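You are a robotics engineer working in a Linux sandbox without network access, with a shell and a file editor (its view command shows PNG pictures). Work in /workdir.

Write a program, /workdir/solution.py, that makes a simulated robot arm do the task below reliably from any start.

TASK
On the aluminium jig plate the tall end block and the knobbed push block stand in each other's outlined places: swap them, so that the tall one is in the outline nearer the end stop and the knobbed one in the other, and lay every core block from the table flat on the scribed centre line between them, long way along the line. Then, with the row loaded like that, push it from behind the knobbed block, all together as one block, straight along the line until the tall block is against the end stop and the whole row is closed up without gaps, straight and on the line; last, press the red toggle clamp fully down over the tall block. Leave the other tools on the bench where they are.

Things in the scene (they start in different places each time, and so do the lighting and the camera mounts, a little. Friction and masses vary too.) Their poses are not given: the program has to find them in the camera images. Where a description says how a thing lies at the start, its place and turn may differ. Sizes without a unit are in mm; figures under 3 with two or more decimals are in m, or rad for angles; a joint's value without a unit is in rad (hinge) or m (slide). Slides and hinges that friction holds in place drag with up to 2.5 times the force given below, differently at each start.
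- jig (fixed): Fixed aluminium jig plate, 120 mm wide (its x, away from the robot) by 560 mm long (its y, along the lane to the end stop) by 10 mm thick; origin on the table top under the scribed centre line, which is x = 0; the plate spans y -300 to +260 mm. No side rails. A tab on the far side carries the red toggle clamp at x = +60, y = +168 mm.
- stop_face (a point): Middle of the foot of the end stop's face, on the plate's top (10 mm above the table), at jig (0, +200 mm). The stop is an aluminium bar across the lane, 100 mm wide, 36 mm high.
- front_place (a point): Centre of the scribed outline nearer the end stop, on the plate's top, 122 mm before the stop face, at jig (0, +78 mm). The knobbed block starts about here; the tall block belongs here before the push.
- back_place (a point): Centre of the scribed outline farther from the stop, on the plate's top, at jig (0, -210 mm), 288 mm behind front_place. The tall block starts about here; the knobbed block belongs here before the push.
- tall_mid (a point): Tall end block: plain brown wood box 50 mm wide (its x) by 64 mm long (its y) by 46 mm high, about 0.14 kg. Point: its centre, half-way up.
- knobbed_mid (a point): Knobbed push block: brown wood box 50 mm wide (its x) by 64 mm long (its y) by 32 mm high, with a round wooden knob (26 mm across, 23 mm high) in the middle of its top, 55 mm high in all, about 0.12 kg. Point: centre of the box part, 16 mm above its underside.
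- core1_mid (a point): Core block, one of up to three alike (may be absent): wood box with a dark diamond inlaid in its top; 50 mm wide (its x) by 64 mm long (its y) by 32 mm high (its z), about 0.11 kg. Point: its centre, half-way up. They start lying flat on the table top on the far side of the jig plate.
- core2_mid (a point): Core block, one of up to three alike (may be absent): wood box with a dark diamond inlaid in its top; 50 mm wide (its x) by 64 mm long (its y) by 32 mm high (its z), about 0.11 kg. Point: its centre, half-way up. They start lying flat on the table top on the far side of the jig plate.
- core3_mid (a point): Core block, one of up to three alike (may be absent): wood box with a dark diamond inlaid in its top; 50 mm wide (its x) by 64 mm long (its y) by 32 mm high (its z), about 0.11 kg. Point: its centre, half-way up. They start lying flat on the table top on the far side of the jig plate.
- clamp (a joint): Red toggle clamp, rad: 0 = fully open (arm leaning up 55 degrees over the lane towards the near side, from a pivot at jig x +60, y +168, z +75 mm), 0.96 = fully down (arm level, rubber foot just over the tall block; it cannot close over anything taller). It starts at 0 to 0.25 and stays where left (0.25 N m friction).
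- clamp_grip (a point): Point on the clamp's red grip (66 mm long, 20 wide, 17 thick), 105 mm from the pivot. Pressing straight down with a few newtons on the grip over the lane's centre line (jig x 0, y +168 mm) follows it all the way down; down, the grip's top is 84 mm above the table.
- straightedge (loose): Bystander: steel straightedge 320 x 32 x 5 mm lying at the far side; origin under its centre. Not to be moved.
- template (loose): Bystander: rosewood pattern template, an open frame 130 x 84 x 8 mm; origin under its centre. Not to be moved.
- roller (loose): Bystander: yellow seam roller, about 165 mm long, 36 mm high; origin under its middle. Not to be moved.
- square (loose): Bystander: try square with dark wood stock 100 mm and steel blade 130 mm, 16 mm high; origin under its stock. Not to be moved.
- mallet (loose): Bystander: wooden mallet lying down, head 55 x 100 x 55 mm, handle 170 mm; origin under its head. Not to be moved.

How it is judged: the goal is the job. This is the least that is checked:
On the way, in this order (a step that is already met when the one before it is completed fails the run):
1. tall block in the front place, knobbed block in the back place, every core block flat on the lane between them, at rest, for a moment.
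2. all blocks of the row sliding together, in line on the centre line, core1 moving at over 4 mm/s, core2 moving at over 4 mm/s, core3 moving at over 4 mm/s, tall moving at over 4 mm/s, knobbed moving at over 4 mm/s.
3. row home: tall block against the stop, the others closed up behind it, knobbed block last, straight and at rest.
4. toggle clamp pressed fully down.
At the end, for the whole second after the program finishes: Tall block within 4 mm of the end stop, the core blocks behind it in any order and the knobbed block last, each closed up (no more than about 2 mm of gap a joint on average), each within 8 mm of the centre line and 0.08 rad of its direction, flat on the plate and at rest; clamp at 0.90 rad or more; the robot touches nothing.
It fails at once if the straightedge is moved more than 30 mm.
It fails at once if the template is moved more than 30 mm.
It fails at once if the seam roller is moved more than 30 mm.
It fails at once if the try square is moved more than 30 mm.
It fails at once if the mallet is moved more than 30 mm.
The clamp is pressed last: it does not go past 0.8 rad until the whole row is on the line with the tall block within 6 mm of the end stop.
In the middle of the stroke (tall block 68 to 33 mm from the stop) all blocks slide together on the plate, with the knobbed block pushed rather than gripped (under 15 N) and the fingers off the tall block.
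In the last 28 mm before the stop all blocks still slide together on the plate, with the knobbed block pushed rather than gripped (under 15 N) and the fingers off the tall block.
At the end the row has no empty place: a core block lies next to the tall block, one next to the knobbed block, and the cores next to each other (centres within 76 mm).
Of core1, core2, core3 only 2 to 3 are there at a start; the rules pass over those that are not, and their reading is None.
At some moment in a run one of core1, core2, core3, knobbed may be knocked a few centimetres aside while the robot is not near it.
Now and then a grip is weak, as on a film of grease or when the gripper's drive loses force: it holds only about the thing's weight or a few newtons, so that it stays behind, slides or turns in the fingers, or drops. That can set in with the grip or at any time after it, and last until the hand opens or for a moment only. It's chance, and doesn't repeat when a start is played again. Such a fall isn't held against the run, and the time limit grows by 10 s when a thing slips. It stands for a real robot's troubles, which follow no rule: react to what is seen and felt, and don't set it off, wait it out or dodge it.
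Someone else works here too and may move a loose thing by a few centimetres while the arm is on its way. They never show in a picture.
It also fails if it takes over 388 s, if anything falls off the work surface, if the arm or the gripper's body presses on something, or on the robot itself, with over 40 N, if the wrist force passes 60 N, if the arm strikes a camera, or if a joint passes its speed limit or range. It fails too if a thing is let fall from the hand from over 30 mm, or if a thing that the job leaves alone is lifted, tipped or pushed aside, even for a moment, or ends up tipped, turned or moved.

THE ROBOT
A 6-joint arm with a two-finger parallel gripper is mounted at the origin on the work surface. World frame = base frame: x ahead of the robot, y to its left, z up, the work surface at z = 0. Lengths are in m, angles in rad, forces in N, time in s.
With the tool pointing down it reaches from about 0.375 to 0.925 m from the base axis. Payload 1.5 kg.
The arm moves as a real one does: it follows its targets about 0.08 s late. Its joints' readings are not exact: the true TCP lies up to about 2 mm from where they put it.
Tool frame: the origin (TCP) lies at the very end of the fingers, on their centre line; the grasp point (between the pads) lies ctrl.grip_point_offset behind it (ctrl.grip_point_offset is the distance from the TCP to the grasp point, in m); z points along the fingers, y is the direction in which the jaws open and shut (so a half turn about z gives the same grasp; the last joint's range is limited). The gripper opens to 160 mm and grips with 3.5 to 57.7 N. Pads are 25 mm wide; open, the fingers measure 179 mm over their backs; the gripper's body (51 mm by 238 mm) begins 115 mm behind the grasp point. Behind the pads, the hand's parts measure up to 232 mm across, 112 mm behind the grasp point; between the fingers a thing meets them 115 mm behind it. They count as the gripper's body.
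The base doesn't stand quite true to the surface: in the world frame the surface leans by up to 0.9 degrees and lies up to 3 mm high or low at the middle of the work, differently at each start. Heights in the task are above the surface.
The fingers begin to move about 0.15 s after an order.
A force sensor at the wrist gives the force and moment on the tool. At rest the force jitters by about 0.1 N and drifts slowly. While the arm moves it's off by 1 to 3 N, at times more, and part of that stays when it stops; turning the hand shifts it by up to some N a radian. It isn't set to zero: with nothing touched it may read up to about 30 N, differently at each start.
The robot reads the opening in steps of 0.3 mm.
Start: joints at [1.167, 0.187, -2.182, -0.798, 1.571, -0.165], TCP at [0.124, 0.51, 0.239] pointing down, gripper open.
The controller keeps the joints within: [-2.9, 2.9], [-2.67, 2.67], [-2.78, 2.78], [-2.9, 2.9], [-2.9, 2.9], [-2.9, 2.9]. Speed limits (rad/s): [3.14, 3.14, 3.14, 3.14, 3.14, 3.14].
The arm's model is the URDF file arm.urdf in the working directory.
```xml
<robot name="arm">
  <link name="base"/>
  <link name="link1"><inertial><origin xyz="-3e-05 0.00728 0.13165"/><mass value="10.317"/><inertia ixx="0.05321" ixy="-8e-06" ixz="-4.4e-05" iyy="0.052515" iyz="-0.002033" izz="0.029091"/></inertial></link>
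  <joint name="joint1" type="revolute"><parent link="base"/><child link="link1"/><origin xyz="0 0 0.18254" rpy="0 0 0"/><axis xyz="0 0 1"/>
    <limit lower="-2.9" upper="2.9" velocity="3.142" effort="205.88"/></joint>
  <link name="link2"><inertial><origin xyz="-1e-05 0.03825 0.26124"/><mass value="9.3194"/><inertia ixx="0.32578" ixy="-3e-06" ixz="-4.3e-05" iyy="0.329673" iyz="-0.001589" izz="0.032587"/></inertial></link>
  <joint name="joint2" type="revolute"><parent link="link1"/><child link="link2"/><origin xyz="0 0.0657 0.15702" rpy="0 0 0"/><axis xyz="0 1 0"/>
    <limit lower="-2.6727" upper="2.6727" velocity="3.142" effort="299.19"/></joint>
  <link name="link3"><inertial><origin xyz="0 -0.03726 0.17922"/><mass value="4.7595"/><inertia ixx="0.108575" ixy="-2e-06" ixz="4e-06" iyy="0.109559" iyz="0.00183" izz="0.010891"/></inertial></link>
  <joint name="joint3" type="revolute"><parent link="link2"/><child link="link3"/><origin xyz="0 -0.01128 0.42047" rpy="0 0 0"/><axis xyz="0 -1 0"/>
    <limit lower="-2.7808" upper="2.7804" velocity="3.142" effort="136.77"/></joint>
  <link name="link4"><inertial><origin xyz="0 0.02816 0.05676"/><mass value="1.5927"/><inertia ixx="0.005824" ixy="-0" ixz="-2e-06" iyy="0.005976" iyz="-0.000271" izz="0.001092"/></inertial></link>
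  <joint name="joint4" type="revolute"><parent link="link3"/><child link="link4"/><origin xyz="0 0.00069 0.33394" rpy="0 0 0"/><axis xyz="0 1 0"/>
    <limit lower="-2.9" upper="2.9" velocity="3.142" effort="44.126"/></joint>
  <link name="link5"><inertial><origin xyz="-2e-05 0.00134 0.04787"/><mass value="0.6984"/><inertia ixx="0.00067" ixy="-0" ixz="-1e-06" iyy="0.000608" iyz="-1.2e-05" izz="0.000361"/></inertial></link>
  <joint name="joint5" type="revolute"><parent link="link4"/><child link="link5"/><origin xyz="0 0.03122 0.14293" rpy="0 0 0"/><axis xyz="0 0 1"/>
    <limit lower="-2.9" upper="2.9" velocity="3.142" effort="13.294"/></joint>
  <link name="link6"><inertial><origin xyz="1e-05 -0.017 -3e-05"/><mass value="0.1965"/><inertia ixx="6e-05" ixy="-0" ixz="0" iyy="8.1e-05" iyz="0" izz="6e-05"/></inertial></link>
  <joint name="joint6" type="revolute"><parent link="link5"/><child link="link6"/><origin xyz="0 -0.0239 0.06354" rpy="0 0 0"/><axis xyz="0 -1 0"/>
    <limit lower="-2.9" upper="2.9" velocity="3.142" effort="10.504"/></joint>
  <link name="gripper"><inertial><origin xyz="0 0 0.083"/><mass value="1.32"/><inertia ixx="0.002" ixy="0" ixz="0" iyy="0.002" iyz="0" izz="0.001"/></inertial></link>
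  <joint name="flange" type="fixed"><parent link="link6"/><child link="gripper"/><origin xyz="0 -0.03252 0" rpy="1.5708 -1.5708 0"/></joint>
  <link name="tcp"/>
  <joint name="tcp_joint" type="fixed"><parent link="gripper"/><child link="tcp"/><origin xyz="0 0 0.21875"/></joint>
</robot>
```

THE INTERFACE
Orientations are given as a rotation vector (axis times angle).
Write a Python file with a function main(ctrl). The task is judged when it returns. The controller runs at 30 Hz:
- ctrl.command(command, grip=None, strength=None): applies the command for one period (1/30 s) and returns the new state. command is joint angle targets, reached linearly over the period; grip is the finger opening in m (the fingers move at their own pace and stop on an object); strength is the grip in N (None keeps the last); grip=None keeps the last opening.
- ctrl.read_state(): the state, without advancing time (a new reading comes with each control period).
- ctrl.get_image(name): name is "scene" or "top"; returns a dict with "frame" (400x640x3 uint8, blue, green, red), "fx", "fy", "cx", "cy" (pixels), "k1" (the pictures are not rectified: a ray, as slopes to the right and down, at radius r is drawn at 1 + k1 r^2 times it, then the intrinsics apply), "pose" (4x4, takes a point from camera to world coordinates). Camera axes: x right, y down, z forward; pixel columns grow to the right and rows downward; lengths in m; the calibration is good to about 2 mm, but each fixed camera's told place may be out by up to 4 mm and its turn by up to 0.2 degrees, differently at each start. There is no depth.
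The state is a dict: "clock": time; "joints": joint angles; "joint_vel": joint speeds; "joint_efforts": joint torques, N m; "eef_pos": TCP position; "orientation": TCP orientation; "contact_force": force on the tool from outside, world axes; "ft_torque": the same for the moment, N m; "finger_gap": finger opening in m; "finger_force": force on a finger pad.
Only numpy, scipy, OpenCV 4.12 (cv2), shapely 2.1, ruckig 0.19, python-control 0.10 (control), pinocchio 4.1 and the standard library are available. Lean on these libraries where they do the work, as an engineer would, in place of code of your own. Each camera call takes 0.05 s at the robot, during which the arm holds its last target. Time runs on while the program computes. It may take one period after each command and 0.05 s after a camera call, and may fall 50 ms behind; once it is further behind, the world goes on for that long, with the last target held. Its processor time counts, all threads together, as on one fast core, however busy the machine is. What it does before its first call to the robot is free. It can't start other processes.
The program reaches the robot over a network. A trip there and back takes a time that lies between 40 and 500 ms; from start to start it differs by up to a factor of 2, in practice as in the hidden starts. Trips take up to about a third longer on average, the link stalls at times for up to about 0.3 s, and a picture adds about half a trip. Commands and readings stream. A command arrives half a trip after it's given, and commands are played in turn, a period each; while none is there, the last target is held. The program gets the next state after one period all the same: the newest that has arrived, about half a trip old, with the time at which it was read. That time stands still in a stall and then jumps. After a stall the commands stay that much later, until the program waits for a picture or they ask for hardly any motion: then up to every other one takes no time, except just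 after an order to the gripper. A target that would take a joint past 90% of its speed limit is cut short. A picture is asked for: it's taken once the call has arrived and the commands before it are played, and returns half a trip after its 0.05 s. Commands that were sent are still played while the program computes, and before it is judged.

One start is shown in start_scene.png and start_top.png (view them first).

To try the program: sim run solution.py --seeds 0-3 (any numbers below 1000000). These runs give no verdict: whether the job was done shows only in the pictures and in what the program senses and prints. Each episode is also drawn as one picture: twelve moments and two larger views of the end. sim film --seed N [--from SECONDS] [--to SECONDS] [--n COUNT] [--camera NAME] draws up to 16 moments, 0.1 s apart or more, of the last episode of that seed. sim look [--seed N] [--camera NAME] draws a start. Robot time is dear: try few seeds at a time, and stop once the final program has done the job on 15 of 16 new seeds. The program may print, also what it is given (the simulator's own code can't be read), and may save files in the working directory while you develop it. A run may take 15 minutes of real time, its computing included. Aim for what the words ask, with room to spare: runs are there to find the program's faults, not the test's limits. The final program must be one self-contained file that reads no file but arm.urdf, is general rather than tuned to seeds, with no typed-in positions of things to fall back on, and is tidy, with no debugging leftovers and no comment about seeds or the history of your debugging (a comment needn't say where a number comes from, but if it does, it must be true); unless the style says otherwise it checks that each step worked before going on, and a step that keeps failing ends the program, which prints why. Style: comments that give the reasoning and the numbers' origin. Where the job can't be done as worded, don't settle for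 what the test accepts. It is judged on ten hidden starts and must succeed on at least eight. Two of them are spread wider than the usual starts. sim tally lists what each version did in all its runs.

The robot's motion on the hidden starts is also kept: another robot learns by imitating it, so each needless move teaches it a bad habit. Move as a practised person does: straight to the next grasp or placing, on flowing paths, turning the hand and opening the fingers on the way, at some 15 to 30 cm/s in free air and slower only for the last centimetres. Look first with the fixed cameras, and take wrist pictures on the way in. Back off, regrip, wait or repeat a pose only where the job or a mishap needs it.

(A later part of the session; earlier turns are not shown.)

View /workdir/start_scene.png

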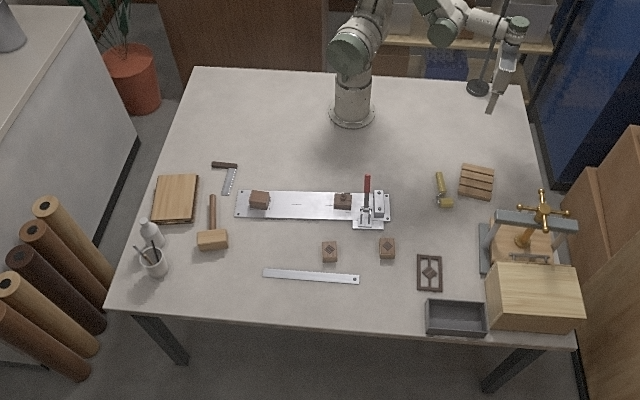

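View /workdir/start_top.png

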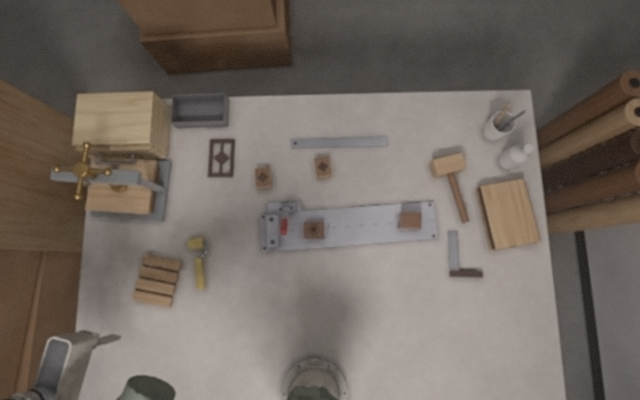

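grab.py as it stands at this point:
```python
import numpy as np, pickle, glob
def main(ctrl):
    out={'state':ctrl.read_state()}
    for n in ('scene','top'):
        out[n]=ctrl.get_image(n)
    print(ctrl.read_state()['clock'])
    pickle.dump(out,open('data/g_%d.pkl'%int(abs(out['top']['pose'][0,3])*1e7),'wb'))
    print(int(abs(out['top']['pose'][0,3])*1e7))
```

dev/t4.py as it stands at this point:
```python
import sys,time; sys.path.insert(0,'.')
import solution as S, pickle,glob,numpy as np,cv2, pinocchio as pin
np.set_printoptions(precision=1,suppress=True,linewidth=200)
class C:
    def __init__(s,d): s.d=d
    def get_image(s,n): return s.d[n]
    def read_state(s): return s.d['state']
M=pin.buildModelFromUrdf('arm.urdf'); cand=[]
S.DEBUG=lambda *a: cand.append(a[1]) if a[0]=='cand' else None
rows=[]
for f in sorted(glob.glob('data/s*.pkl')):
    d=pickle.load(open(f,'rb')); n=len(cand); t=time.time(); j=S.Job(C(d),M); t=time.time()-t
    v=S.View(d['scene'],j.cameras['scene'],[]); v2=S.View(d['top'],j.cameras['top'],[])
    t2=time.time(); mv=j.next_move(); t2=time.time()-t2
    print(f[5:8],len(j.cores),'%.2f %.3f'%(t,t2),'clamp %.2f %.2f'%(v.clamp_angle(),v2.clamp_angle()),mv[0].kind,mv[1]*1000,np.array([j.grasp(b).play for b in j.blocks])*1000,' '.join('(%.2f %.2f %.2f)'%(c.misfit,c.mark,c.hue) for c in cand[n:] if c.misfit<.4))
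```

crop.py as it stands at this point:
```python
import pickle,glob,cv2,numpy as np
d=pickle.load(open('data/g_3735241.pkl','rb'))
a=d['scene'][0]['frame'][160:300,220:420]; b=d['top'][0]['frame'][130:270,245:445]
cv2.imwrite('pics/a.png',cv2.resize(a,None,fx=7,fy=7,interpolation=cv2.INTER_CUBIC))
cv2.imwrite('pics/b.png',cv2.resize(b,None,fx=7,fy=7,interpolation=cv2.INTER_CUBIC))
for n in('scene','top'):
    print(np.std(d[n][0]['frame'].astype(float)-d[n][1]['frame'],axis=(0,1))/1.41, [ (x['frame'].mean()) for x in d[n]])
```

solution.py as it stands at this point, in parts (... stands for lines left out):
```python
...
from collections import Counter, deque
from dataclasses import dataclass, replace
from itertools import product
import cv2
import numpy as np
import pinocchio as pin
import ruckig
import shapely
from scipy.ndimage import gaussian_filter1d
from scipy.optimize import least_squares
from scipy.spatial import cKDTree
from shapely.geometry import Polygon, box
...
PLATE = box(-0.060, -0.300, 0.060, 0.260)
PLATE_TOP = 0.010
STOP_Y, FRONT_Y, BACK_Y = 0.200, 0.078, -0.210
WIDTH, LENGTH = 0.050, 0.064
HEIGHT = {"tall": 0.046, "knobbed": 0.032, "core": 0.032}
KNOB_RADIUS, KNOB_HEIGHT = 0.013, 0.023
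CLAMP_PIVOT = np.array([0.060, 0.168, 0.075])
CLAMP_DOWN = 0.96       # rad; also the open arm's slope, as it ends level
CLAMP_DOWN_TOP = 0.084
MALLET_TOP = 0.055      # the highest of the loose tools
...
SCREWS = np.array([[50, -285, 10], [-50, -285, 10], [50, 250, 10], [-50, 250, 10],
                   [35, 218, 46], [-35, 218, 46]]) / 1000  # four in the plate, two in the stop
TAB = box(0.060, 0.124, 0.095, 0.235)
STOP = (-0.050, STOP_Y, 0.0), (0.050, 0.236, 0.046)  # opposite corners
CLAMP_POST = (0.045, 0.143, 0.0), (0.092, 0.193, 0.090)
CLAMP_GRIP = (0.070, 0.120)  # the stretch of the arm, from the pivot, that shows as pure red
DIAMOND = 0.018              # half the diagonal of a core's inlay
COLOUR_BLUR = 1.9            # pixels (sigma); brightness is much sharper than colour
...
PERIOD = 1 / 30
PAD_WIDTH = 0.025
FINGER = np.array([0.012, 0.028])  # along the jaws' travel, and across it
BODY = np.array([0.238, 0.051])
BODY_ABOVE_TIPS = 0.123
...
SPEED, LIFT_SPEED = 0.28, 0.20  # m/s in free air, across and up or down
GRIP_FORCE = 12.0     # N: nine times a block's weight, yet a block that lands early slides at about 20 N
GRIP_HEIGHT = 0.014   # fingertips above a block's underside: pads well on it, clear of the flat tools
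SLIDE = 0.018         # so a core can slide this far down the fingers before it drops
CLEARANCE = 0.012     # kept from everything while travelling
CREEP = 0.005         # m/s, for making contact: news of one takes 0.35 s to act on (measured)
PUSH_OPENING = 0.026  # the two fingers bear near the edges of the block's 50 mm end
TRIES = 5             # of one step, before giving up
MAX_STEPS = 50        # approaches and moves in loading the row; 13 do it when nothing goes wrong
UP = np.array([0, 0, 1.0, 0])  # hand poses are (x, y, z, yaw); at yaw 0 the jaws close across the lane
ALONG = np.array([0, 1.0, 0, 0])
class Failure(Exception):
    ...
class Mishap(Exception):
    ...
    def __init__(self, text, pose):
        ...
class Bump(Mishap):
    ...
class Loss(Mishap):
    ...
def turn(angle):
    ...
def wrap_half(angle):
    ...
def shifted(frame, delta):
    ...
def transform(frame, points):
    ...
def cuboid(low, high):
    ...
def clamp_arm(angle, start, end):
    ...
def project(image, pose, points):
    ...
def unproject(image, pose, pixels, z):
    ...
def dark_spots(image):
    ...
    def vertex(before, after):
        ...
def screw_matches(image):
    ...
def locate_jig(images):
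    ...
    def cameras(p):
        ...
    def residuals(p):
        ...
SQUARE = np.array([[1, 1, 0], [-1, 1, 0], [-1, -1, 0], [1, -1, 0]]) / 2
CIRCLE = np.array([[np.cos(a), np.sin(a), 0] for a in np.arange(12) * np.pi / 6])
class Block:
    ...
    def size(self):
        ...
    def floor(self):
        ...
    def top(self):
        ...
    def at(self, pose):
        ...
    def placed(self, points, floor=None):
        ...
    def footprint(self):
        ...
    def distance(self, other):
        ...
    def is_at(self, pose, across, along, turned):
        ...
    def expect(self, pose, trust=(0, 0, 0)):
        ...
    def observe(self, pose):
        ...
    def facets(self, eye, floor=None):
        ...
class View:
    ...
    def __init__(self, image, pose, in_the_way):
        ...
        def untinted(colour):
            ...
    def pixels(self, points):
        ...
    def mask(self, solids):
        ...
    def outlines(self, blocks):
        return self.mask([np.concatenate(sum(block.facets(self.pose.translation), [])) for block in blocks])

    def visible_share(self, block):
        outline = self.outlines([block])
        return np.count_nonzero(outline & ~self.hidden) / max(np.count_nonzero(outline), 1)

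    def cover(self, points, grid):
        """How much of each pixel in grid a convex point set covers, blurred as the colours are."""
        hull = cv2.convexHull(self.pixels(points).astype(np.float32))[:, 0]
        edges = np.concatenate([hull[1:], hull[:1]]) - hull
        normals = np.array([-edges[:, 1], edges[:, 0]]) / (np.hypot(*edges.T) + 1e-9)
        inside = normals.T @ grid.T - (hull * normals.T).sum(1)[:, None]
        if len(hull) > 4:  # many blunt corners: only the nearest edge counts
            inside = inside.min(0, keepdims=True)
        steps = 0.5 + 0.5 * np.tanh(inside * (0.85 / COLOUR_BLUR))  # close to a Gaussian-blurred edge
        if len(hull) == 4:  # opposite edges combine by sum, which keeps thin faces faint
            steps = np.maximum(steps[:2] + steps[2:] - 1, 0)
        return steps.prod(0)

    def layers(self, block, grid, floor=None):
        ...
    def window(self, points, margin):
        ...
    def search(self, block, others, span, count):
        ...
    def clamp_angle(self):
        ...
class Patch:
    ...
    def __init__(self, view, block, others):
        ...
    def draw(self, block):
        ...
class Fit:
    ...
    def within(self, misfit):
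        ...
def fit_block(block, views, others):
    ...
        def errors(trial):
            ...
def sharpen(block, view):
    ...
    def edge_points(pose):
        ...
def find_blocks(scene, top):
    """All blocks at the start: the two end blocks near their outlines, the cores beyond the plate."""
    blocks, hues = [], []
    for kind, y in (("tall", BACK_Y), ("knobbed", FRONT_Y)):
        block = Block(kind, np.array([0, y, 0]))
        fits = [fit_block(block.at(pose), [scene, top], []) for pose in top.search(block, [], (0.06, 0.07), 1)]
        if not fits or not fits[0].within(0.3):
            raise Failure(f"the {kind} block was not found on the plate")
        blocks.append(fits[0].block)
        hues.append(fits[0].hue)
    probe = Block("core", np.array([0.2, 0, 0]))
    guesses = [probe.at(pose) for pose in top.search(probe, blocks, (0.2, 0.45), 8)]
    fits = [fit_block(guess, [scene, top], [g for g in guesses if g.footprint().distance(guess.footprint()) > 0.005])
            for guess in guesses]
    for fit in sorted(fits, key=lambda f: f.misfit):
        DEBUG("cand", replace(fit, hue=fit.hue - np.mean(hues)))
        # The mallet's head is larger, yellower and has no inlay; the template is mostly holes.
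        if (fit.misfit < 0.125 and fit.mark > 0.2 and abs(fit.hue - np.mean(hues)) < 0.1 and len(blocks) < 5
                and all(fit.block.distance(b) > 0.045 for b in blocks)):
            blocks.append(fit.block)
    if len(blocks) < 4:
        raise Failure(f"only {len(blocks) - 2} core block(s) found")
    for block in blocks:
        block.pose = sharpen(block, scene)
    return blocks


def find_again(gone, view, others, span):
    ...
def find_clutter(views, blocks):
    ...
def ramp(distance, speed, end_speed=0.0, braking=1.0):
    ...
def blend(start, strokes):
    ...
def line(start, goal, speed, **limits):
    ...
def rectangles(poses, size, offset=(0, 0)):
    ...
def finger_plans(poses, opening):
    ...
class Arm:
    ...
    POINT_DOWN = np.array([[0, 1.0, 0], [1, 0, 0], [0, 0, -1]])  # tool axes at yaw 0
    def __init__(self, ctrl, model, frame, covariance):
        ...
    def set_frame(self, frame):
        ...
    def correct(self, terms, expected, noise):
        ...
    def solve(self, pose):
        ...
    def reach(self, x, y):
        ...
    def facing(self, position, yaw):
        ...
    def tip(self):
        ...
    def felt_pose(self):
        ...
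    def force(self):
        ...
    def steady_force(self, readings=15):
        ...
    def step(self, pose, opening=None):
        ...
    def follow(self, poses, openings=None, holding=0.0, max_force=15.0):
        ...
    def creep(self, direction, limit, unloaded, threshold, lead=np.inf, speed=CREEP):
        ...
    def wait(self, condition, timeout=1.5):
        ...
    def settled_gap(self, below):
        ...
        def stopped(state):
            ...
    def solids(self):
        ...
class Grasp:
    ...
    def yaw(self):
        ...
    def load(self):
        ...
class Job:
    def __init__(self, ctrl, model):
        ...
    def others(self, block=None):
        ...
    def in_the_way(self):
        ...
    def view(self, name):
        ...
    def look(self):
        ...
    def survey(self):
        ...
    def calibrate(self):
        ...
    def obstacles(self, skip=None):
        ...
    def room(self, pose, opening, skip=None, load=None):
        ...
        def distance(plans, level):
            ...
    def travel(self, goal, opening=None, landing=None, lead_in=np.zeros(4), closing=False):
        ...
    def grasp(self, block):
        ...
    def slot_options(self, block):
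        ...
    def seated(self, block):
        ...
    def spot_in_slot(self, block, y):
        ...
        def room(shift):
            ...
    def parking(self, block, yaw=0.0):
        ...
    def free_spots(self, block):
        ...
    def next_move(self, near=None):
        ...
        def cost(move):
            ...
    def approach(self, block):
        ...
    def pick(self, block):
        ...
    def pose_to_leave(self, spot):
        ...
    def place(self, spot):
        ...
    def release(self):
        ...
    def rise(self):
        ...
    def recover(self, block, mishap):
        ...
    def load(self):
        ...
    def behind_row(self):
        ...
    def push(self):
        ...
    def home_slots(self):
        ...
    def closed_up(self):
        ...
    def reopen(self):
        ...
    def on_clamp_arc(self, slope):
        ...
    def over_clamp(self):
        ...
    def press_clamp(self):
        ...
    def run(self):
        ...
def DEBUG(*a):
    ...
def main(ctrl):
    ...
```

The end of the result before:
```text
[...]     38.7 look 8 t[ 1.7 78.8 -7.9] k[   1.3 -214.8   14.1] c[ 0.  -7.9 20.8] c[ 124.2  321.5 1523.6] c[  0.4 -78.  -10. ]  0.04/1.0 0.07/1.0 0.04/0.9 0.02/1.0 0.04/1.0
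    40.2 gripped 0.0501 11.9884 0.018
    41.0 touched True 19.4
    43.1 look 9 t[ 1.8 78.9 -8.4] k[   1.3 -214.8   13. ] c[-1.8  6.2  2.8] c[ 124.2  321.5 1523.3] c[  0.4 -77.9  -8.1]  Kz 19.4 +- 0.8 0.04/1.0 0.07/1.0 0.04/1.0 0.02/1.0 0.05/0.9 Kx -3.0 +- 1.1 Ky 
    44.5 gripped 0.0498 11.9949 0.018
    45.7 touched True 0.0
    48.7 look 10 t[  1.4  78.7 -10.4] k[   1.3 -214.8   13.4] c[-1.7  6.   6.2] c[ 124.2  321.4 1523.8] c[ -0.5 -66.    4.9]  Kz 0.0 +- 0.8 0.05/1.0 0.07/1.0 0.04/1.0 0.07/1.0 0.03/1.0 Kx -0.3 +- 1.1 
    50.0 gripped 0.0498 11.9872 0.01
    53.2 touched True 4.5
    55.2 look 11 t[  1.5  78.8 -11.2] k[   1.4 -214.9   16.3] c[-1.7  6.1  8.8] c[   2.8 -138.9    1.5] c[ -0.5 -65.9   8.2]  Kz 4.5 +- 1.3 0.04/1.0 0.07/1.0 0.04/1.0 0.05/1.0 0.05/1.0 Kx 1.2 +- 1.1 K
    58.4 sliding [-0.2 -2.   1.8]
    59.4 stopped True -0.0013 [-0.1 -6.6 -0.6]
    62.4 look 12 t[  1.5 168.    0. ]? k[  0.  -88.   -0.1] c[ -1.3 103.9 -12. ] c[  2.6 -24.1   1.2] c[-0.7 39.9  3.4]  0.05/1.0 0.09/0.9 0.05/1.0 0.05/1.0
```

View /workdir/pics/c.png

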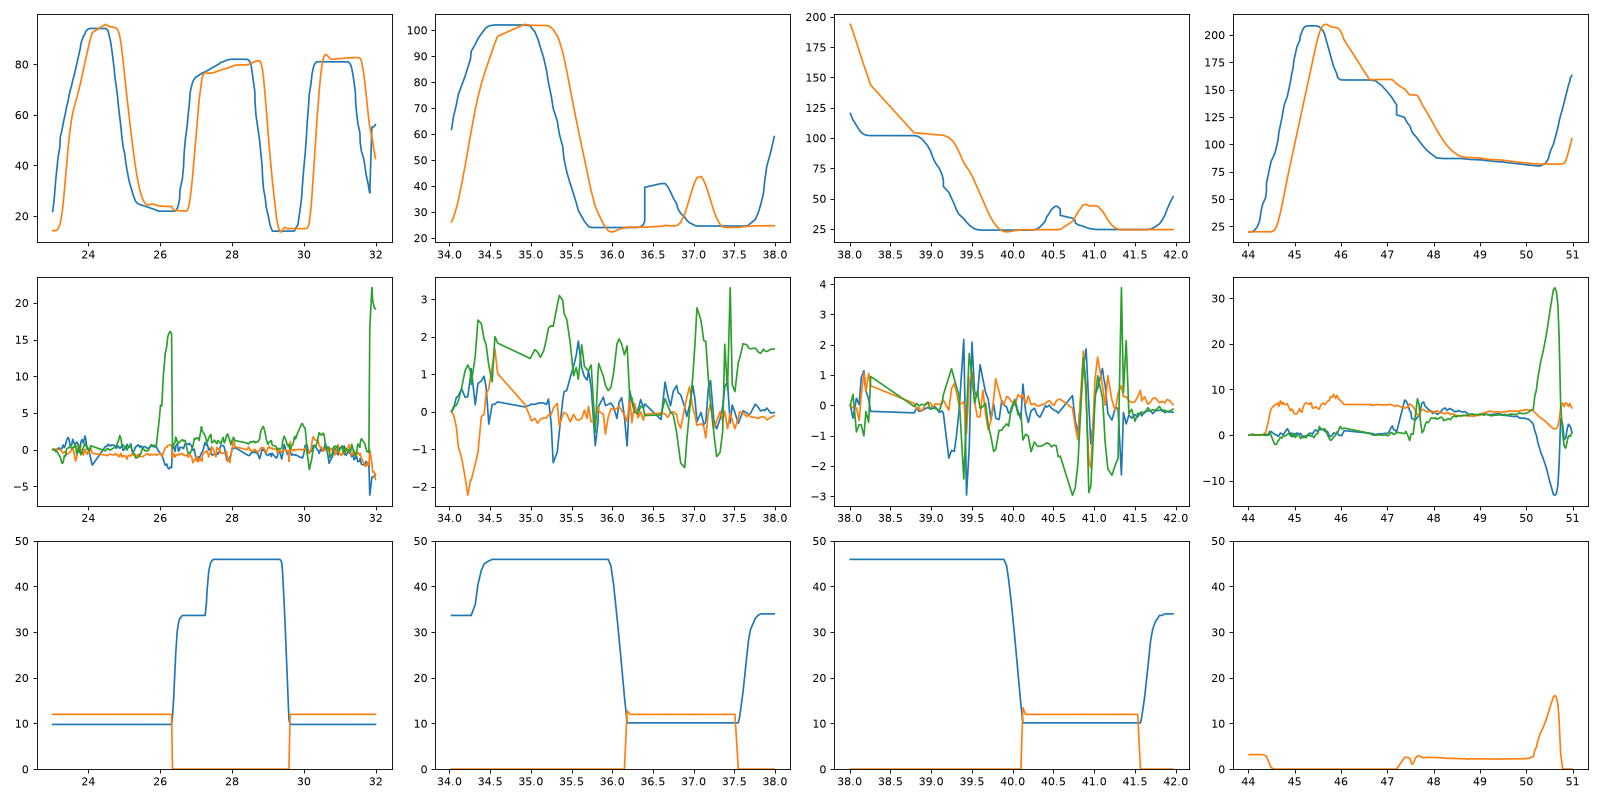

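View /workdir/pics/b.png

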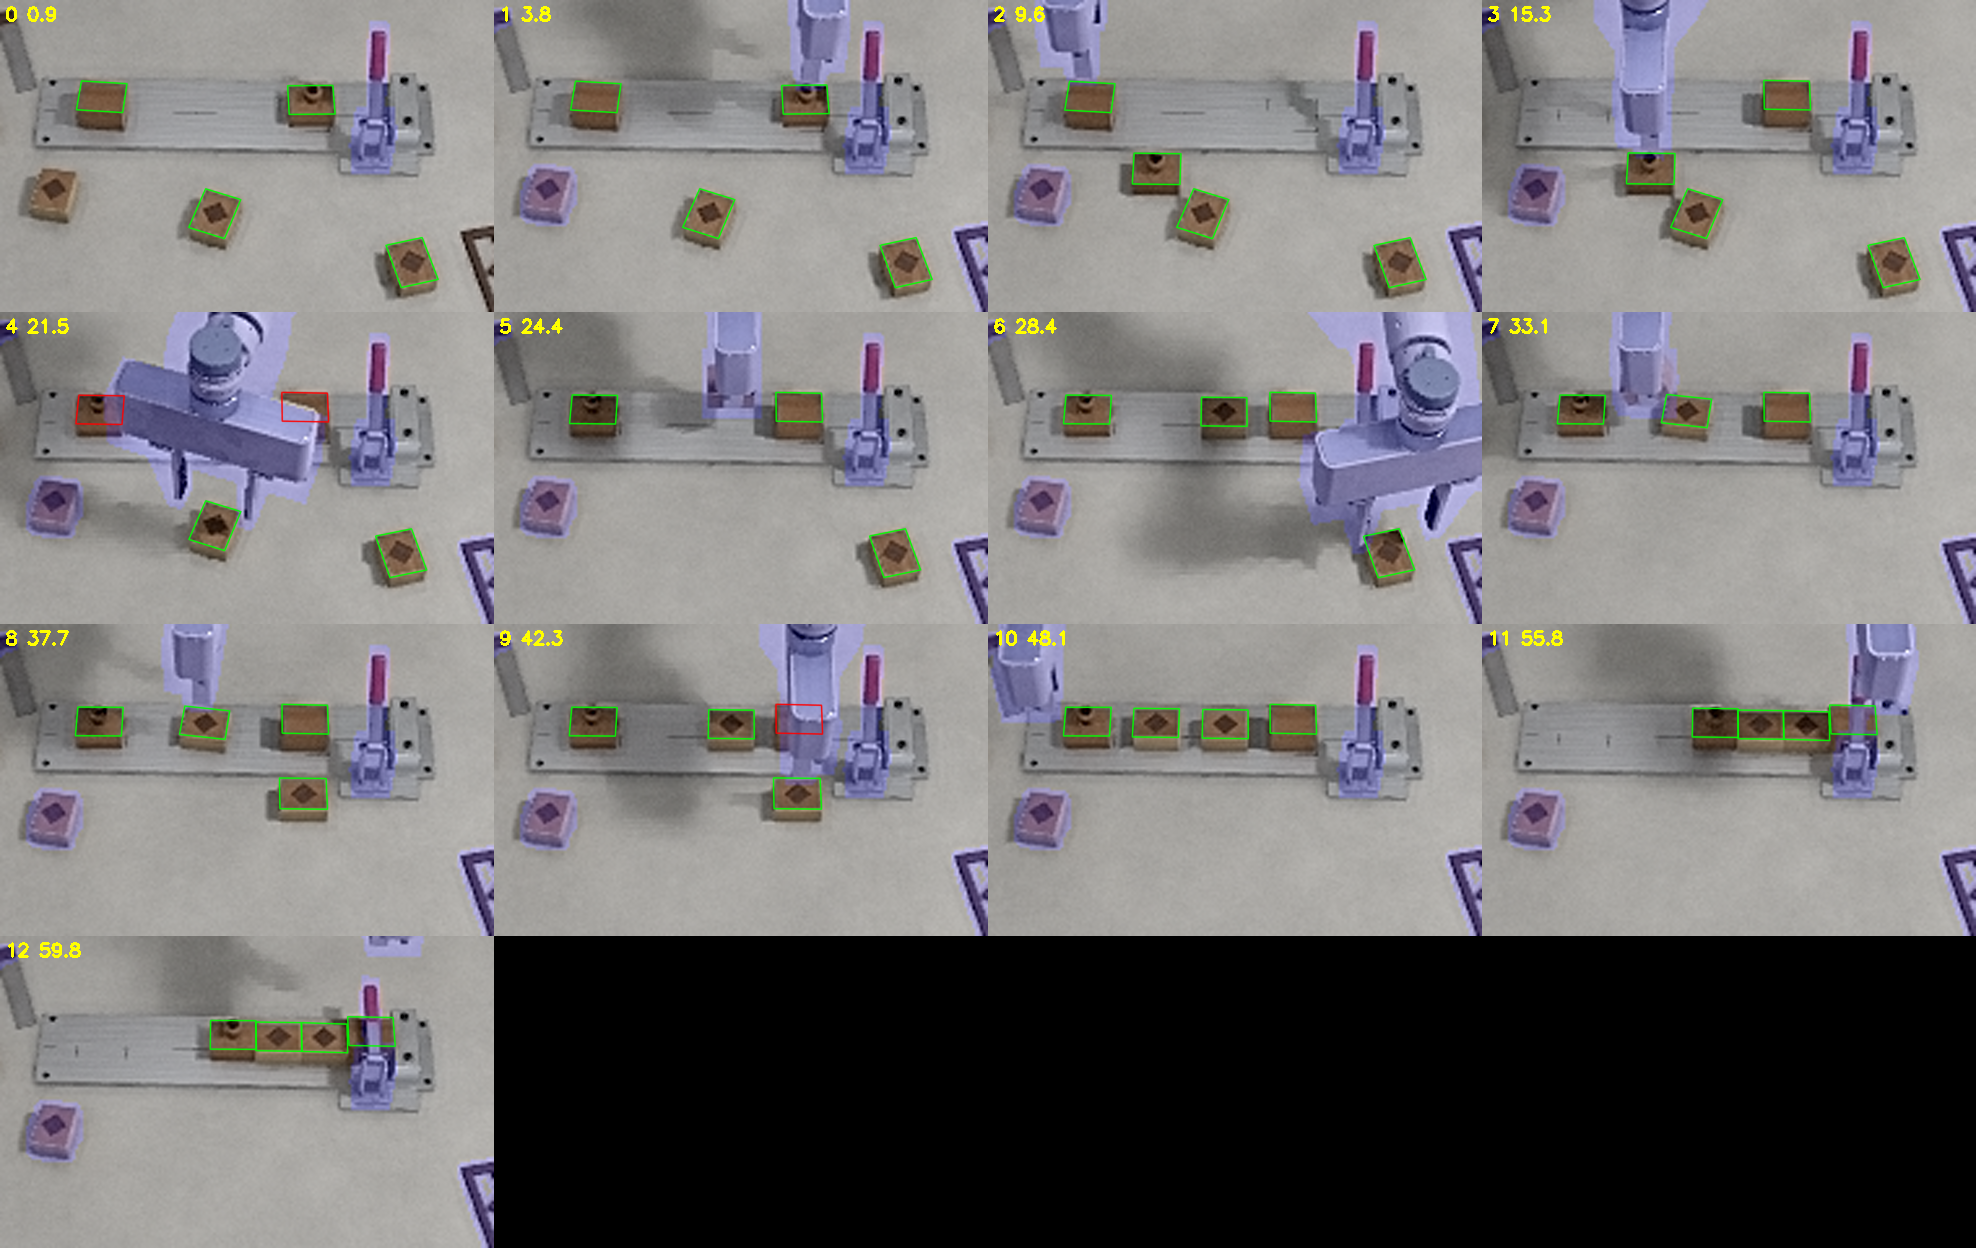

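```bash
cd /workdir; sim run grab.py --seeds 24-99 > grab.log; python - <<'E'
import re,os
t=open('grab.log').read()
for m in re.finditer(r'seed (\d+):.*?printed:\s+([\d.]+)\s+(\d+)',t,re.S): os.rename('data/g_%s.pkl'%m[3],'data/s%02d.pkl'%int(m[1]))
E
cat > dev/t5.py <<'E'
import sys,time; sys.path.insert(0,'.')
import solution as S, pickle,glob,numpy as np,cv2, pinocchio as pin
np.set_printoptions(precision=1,suppress=True,linewidth=200)
class C:
    def __init__(s,d): s.d=d
    def get_image(s,n): return s.d[n]
    def read_state(s): return s.d['state']
M=pin.buildModelFromUrdf('arm.urdf'); cand=[]; T=[]; TR=[];FA=[];JP=[];CP=[]
S.DEBUG=lambda *a: cand.append(a[1]) if a[0]=='cand' else None
for f in sorted(glob.glob('data/s*.pkl')):
    d=pickle.load(open(f,'rb')); n=len(cand)
    try: j=S.Job(C(d),M)
    except S.Failure as e: print(f,e,[(c.block.pose*1000,round(c.misfit,2)) for c in cand[n:]]); continue
    for c in cand[n:]:
        (TR if any(c.block.distance(b)<.02 for b in j.cores) else FA).append((round(float(c.misfit),3),round(float(c.mark),2),round(float(c.hue),2),f[6:8],tuple((c.block.pose[:2]*1000).astype(int).tolist())))
    JP.append(np.r_[j.arm.frame.translation,pin.log3(j.arm.frame.rotation)]); CP+=[b.pose for b in j.cores]
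    v=S.View(d['scene'],j.cameras['scene'],[]); I=d['scene']['frame'].copy()
    for b in j.blocks: cv2.polylines(I,[v.pixels(b.facets(v.pose.translation)[0][0]).round().astype(np.int32)],True,(0,255,0))
    o=v.pixels(np.array([.12,0,0])).astype(int)-[120,55]; I=I[o[1]:o[1]+110,o[0]:o[0]+240].copy(); cv2.putText(I,f[6:8],(2,12),0,.45,(0,0,255)); T.append(I)
    pl=min(j.grasp(b).play for b in j.blocks); j2=j.behind_row() if 0 else None
    r=j.room(np.array([0,-.2615,.02,0]),.026,j.tall)
    if pl<.008 or r<.015: print(f,'play',pl,'push room',r)
print('true worst',sorted(TR)[-6:]); print('mark',sorted(TR,key=lambda t:t[1])[:3],'hue',sorted(TR,key=lambda t:abs(t[2]))[-3:]); print('false best',*sorted(FA)[:14],sep='\n')
print(np.min(JP,0)*1000,np.max(JP,0)*1000,np.min(CP,0)*1000,np.max(CP,0)*1000)
T+=[T[0]*0]*(-len(T)%8); cv2.imwrite('pics/b.png',np.vstack([np.hstack(T[i:i+8]) for i in range(0,len(T),8)]))
E
OMP_NUM_THREADS=1 python dev/t5.py; sim film --seed 27 --from 47.4 --to 49 --n 12
```

View /workdir/pics/b.png

```text
data/s33.pkl only 1 core block(s) found [(array([ 178.3, -196.2, 1333.9]), np.float64(0.05)), (array([ 188.3,   96.4, 1551.9]), np.float64(0.05)), (array([ 148.8, -339.5,  393.5]), np.float64(0.19)), (array([ 149.4, -340.8,  326.4]), np.float64(0.21)), (array([ 149.5, -340.8,  388.1]), np.float64(0.21)), (array([ 142.5, -338.5, -237.7]), np.float64(0.27)), (array([  277.3,   342.2, -1525.3]), inf), (array([  219.9,   361.3, -1555.7]), inf)]
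data/s51.pkl only 1 core block(s) found [(array([  160.4,  -286.5, -1106. ]), np.float64(0.04)), (array([  71.5, -403.9,  176.2]), np.float64(0.28)), (array([-12.2, 475. , 100.1]), np.float64(0.28)), (array([   89.9,   419.1, -1212.9]), np.float64(0.38)), (array([  192.4,   385.5, -1522.1]), np.float64(0.47)), (array([ 324. ,  398.6, -908.1]), inf), (array([146.3, 424.3, 898.3]), inf), (array([ 250.7,  369.7, 1508.5]), inf)]
data/s75.pkl play 0.018 push room 0.014067916947812903
true worst [(0.074, 0.37, 0.02, '40', (180, 129)), (0.077, 0.45, 0.01, '29', (129, -154)), (0.079, 0.35, 0.03, '03', (128, -204)), (0.09, 0.63, 0.1, '83', (168, 113)), (0.092, 0.67, 0.04, '81', (106, -364)), (0.094, 0.38, 0.03, '57', (152, -205))]
mark [(0.052, 0.24, -0.01, '74', (158, 52)), (0.041, 0.27, 0.0, '99', (167, 56)), (0.053, 0.29, -0.06, '62', (156, -1))] hue [(0.037, 0.56, 0.09, '90', (159, -50)), (0.037, 0.56, 0.09, '90', (159, -50)), (0.09, 0.63, 0.1, '83', (168, 113))]
false best
(0.139, 0.01, -0.13, '24', (53, -435))
(0.139, 0.44, -0.09, '87', (50, -461))
(0.15, 0.42, -0.11, '67', (50, -466))
(0.155, 0.3, -0.07, '29', (104, -465))
(0.158, 0.39, -0.15, '66', (207, -449))
(0.159, 0.47, -0.15, '66', (73, -469))
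(0.161, 0.33, -0.16, '22', (229, -378))
(0.162, 0.33, -0.15, '23', (83, -434))
(0.162, 0.35, -0.14, '72', (128, -424))
(0.166, 0.33, -0.16, '22', (228, -378))
(0.166, 0.38, -0.13, '49', (140, -355))
(0.167, 0.38, -0.1, '96', (175, -452))
(0.169, 0.32, -0.09, '42', (74, -456))
(0.17, 0.33, -0.15, '23', (84, -434))
[ 414.5 -157.3   -2.4  -15.9   -8.4 -120.9] [577.  120.    2.6  14.1   4.5 115.6] [   28.5  -419.1 -1574.3] [ 291.9  333.8 1558.5]
picture: /workdir/pics/part_1_27.png
```

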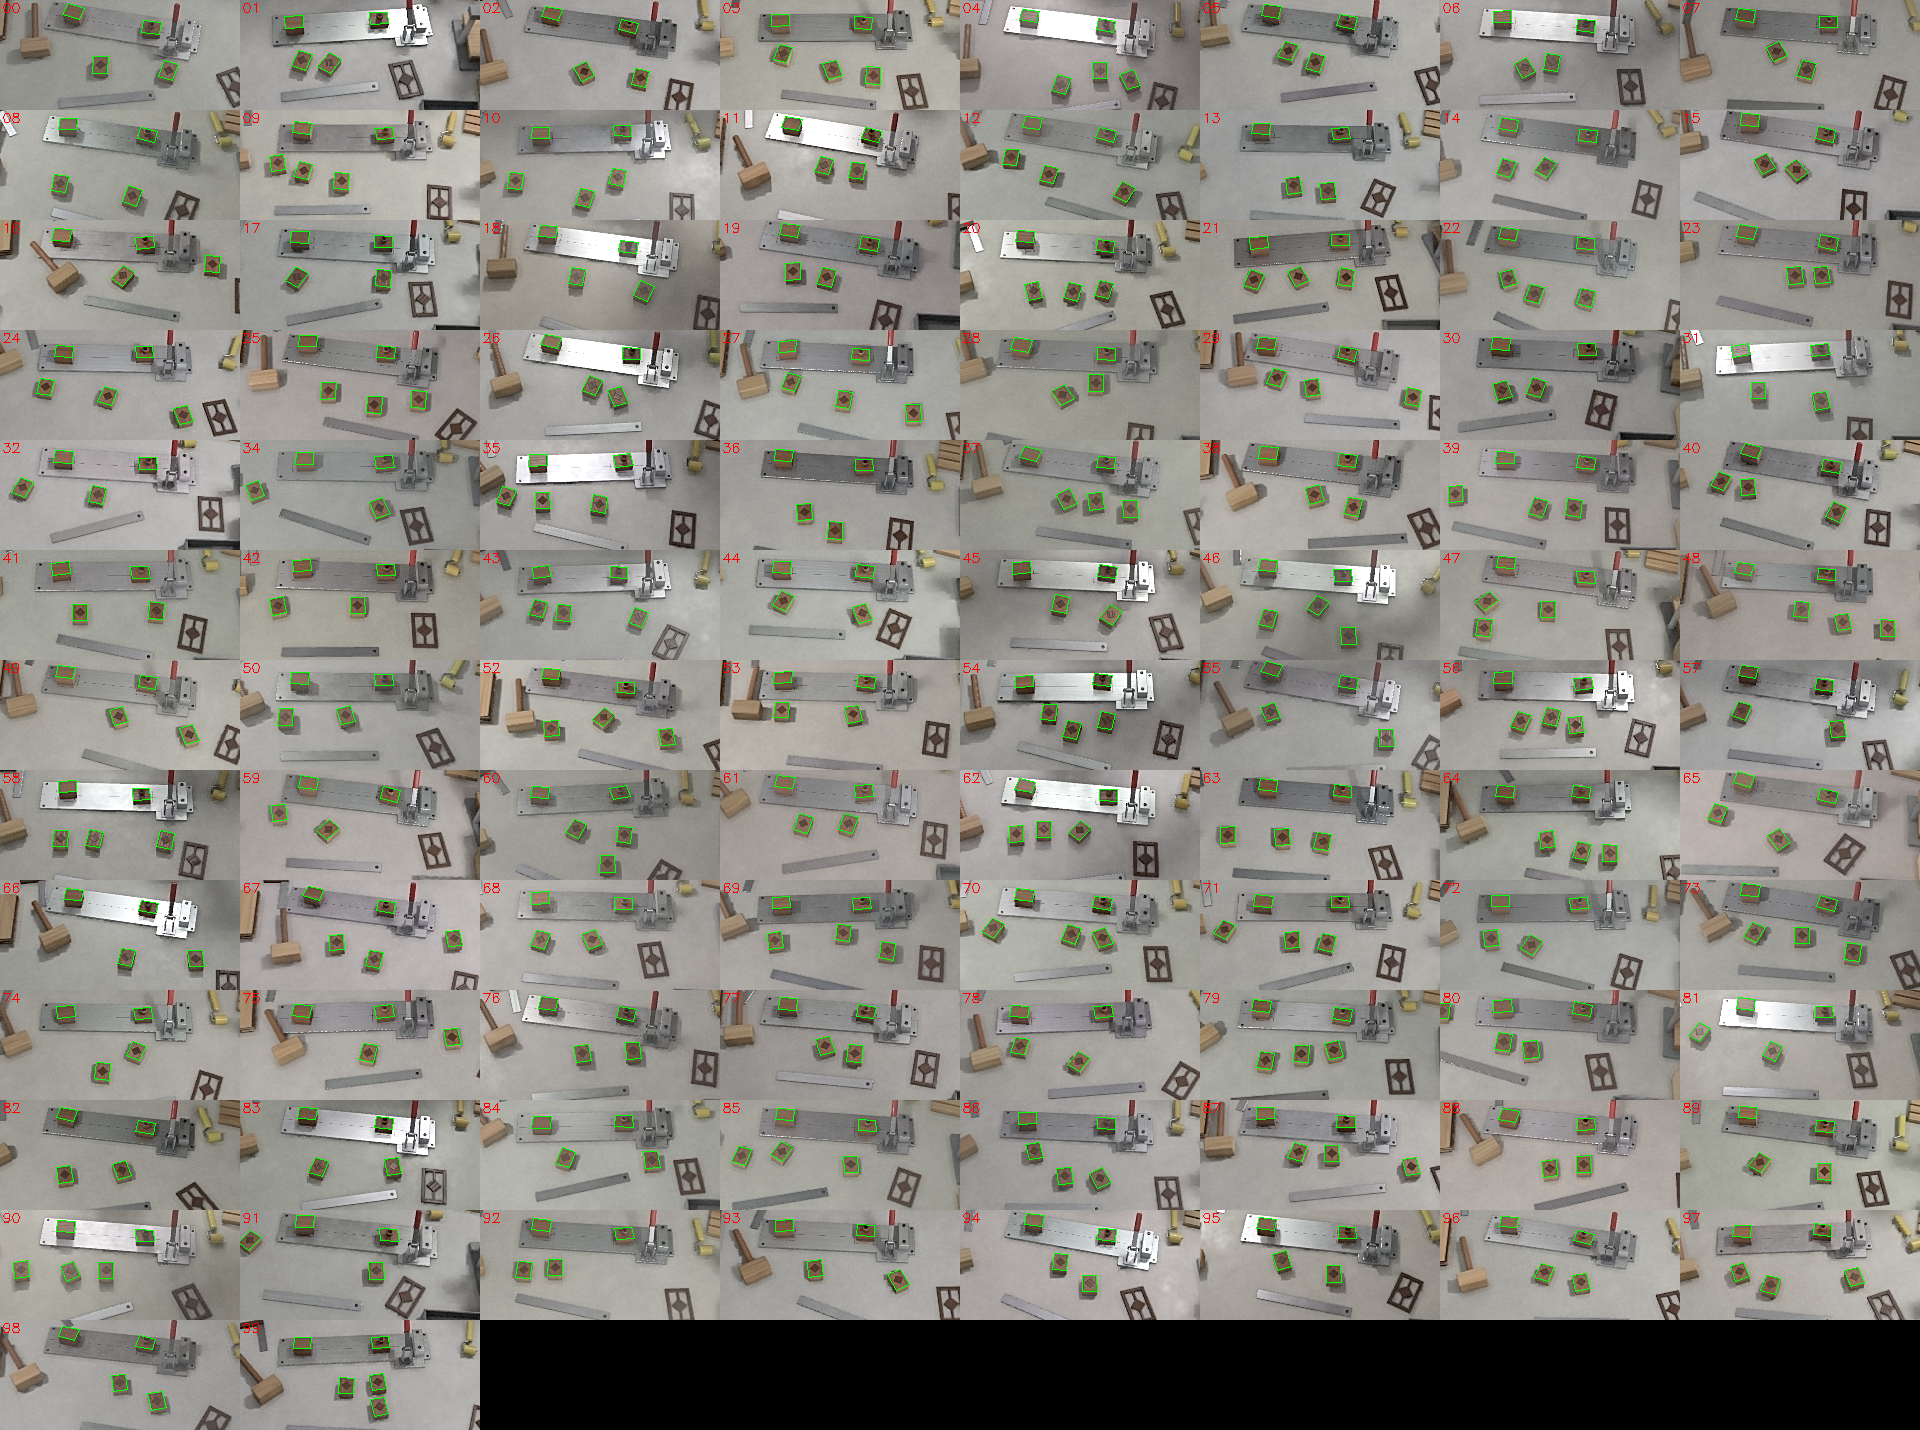

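```bash
cd /workdir; python - <<'E'
exec(open('dev/ed.py').read())
between('    blocks, hues = [], []','    if len(blocks) < 4:','''    blocks = []
    for kind, y in (("tall", BACK_Y), ("knobbed", FRONT_Y)):
        block = Block(kind, np.array([0, y, 0]))
        fits = [fit_block(block.at(pose), [scene, top], []) for pose in top.search(block, [], (0.06, 0.07), 1)]
        if not fits or not fits[0].within(0.3):
            raise Failure(f"the {kind} block was not found on the plate")
        blocks.append(fits[0].block)
    probe = Block("core", np.array([0.17, 0, 0]))
    guesses = [probe.at(pose) for pose in top.search(probe, blocks, (0.27, 0.6), 10)]
    fits = [fit_block(guess, [scene, top], [g for g in guesses if g.footprint().distance(guess.footprint()) > 0.005])
            for guess in guesses]
    for fit in sorted(fits, key=lambda f: f.misfit):
        DEBUG("cand", fit, np.mean([view.spill(fit.block) for view in (scene, top)]))
        if (fit.within(0.125) and len(blocks) < 5 and all(fit.block.distance(b) > 0.045 for b in blocks)):
            blocks.append(fit.block)
''')
rep('''    def cover(self''','''    def spill(self, block):
        """Share of wood in a band 2 to 4 pixels outside the block's outline."""
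        outline = self.outlines([block]).astype(np.uint8)
        band = cv2.dilate(outline, np.ones((7, 7))) > cv2.dilate(outline, np.ones((3, 3)))
        return self.wood[band].mean()

    def cover(self''')
save()
s=open('dev/t5.py').read()
s=s.replace("cand.append(a[1]) if","(setattr(a[1],'spill',a[2]),cand.append(a[1])) if").replace("round(float(c.hue),2),f[6:8]","round(float(c.hue),2),round(float(c.spill),2),f[6:8]")
s=s.replace("print('false best'","print('spill',sorted(TR,key=lambda t:t[3])[-6:],sorted([t for t in FA if t[0]<.3],key=lambda t:t[3])[:8],min(t[2] for t in TR),sep='\\n');print('false best'").replace("JP.append","N.append(len(j.cores));JP.append").replace("T=[];","T=[];N=[];",1)+"print(''.join(map(str,N)),sum(N))"
open('dev/t5.py','w').write(s)
E
OMP_NUM_THREADS=1 python dev/t5.py;  sim look --seed 51 --camera top
```

View /workdir/pics/part_1_27.png

```text
data/s11.pkl play 0.005377500650795908 push room 0.12699475939321977
data/s38.pkl play 0.006066588415657633 push room 0.06092407512914868
data/s51.pkl only 1 core block(s) found [(array([  160.4,  -286.5, -1106. ]), np.float64(0.04)), (array([ 147.5, -508.5,  359.2]), np.float64(0.2)), (array([ 148.3, -510.3,  361.3]), np.float64(0.21)), (array([  71.6, -404. ,  178.9]), np.float64(0.27)), (array([-22.6, 541.9, 353.8]), np.float64(0.3)), (array([  -53.7,   544.3, -1287.1]), np.float64(0.35)), (array([   84.,   411., -1170.]), np.float64(0.47)), (array([  -28.2,   408.2, -1355.3]), inf), (array([ 61.6, 613.7, 354.5]), inf), (array([150.8, 573.5, 220.6]), inf)]
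data/s75.pkl play 0.018 push room 0.014067916947812903
true worst [(0.09, 0.63, 0.68, 0.0, '83', (168, 113)), (0.092, 0.67, 0.63, 0.0, '81', (106, -364)), (0.094, 0.38, 0.64, 0.0, '57', (152, -205)), (0.11, 0.32, 0.48, 0.89, '55', (16, -512)), (0.115, 0.44, 0.52, 1.0, '96', (55, -515)), (0.121, 0.23, 0.48, 0.9, '49', (55, -565))]
mark [(0.121, 0.23, 0.48, 0.9, '49', (55, -565)), (0.052, 0.24, 0.68, 0.0, '74', (158, 52)), (0.041, 0.27, 0.58, 0.0, '99', (167, 56))] hue [(0.051, 0.48, 0.69, 0.0, '84', (158, 169)), (0.036, 0.55, 0.72, 0.0, '41', (161, -140)), (0.048, 0.5, 0.72, 0.0, '41', (158, 117))]
spill
[(0.11, 0.32, 0.48, 0.89, '55', (16, -512)), (0.121, 0.23, 0.48, 0.9, '49', (55, -565)), (0.089, 0.49, 0.48, 1.0, '02', (76, -602)), (0.084, 0.49, 0.54, 1.0, '11', (78, -538)), (0.075, 0.39, 0.47, 1.0, '38', (-22, -514)), (0.115, 0.44, 0.52, 1.0, '96', (55, -515))]
[(0.197, -0.17, 0.54, 0.31, '11', (250, -303)), (0.179, -0.1, 0.54, 0.32, '11', (216, -265)), (0.176, -0.13, 0.44, 0.33, '24', (23, -393)), (0.152, -0.0, 0.51, 0.34, '03', (105, -460)), (0.15, 0.06, 0.54, 0.34, '95', (159, -435)), (0.131, 0.04, 0.51, 0.35, '03', (97, -416)), (0.206, -0.04, 0.54, 0.4, '95', (166, -485)), (0.206, 0.35, 0.47, 0.41, '50', (96, -397))]
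0.47
false best
(0.121, 0.14, 0.51, 0.69, '29', (104, -454))
(0.123, 0.5, 0.48, 0.99, '22', (33, -558))
(0.125, 0.38, 0.46, 0.8, '48', (-20, -484))
(0.125, 0.41, 0.48, 0.99, '22', (34, -547))
(0.126, 0.22, 0.49, 0.8, '53', (-68, -503))
(0.126, 0.33, 0.49, 0.67, '49', (88, -484))
(0.127, 0.25, 0.5, 0.8, '87', (64, -474))
(0.13, 0.5, 0.48, 1.0, '55', (29, -554))
(0.131, 0.04, 0.51, 0.35, '03', (97, -416))
(0.134, 0.32, 0.47, 0.7, '87', (-67, -548))
(0.134, 0.39, 0.49, 0.82, '93', (-64, -575))
(0.135, 0.24, 0.47, 0.94, '87', (0, -541))
(0.137, 0.27, 0.48, 0.89, '16', (8, -518))
(0.139, 0.31, 0.51, 0.54, '29', (98, -442))
[ 414.5 -157.3   -2.4  -15.9   -8.4 -120.9] [577.  120.    2.6  14.1   6.3 115.6] [  -22.   -602.2 -1574.3] [ 291.9  333.8 1558.5]
223332222333322222223332332323222223233332232233332323332323233322323332322222332222333223222223323 245
picture: /workdir/pics/look_3.png
```

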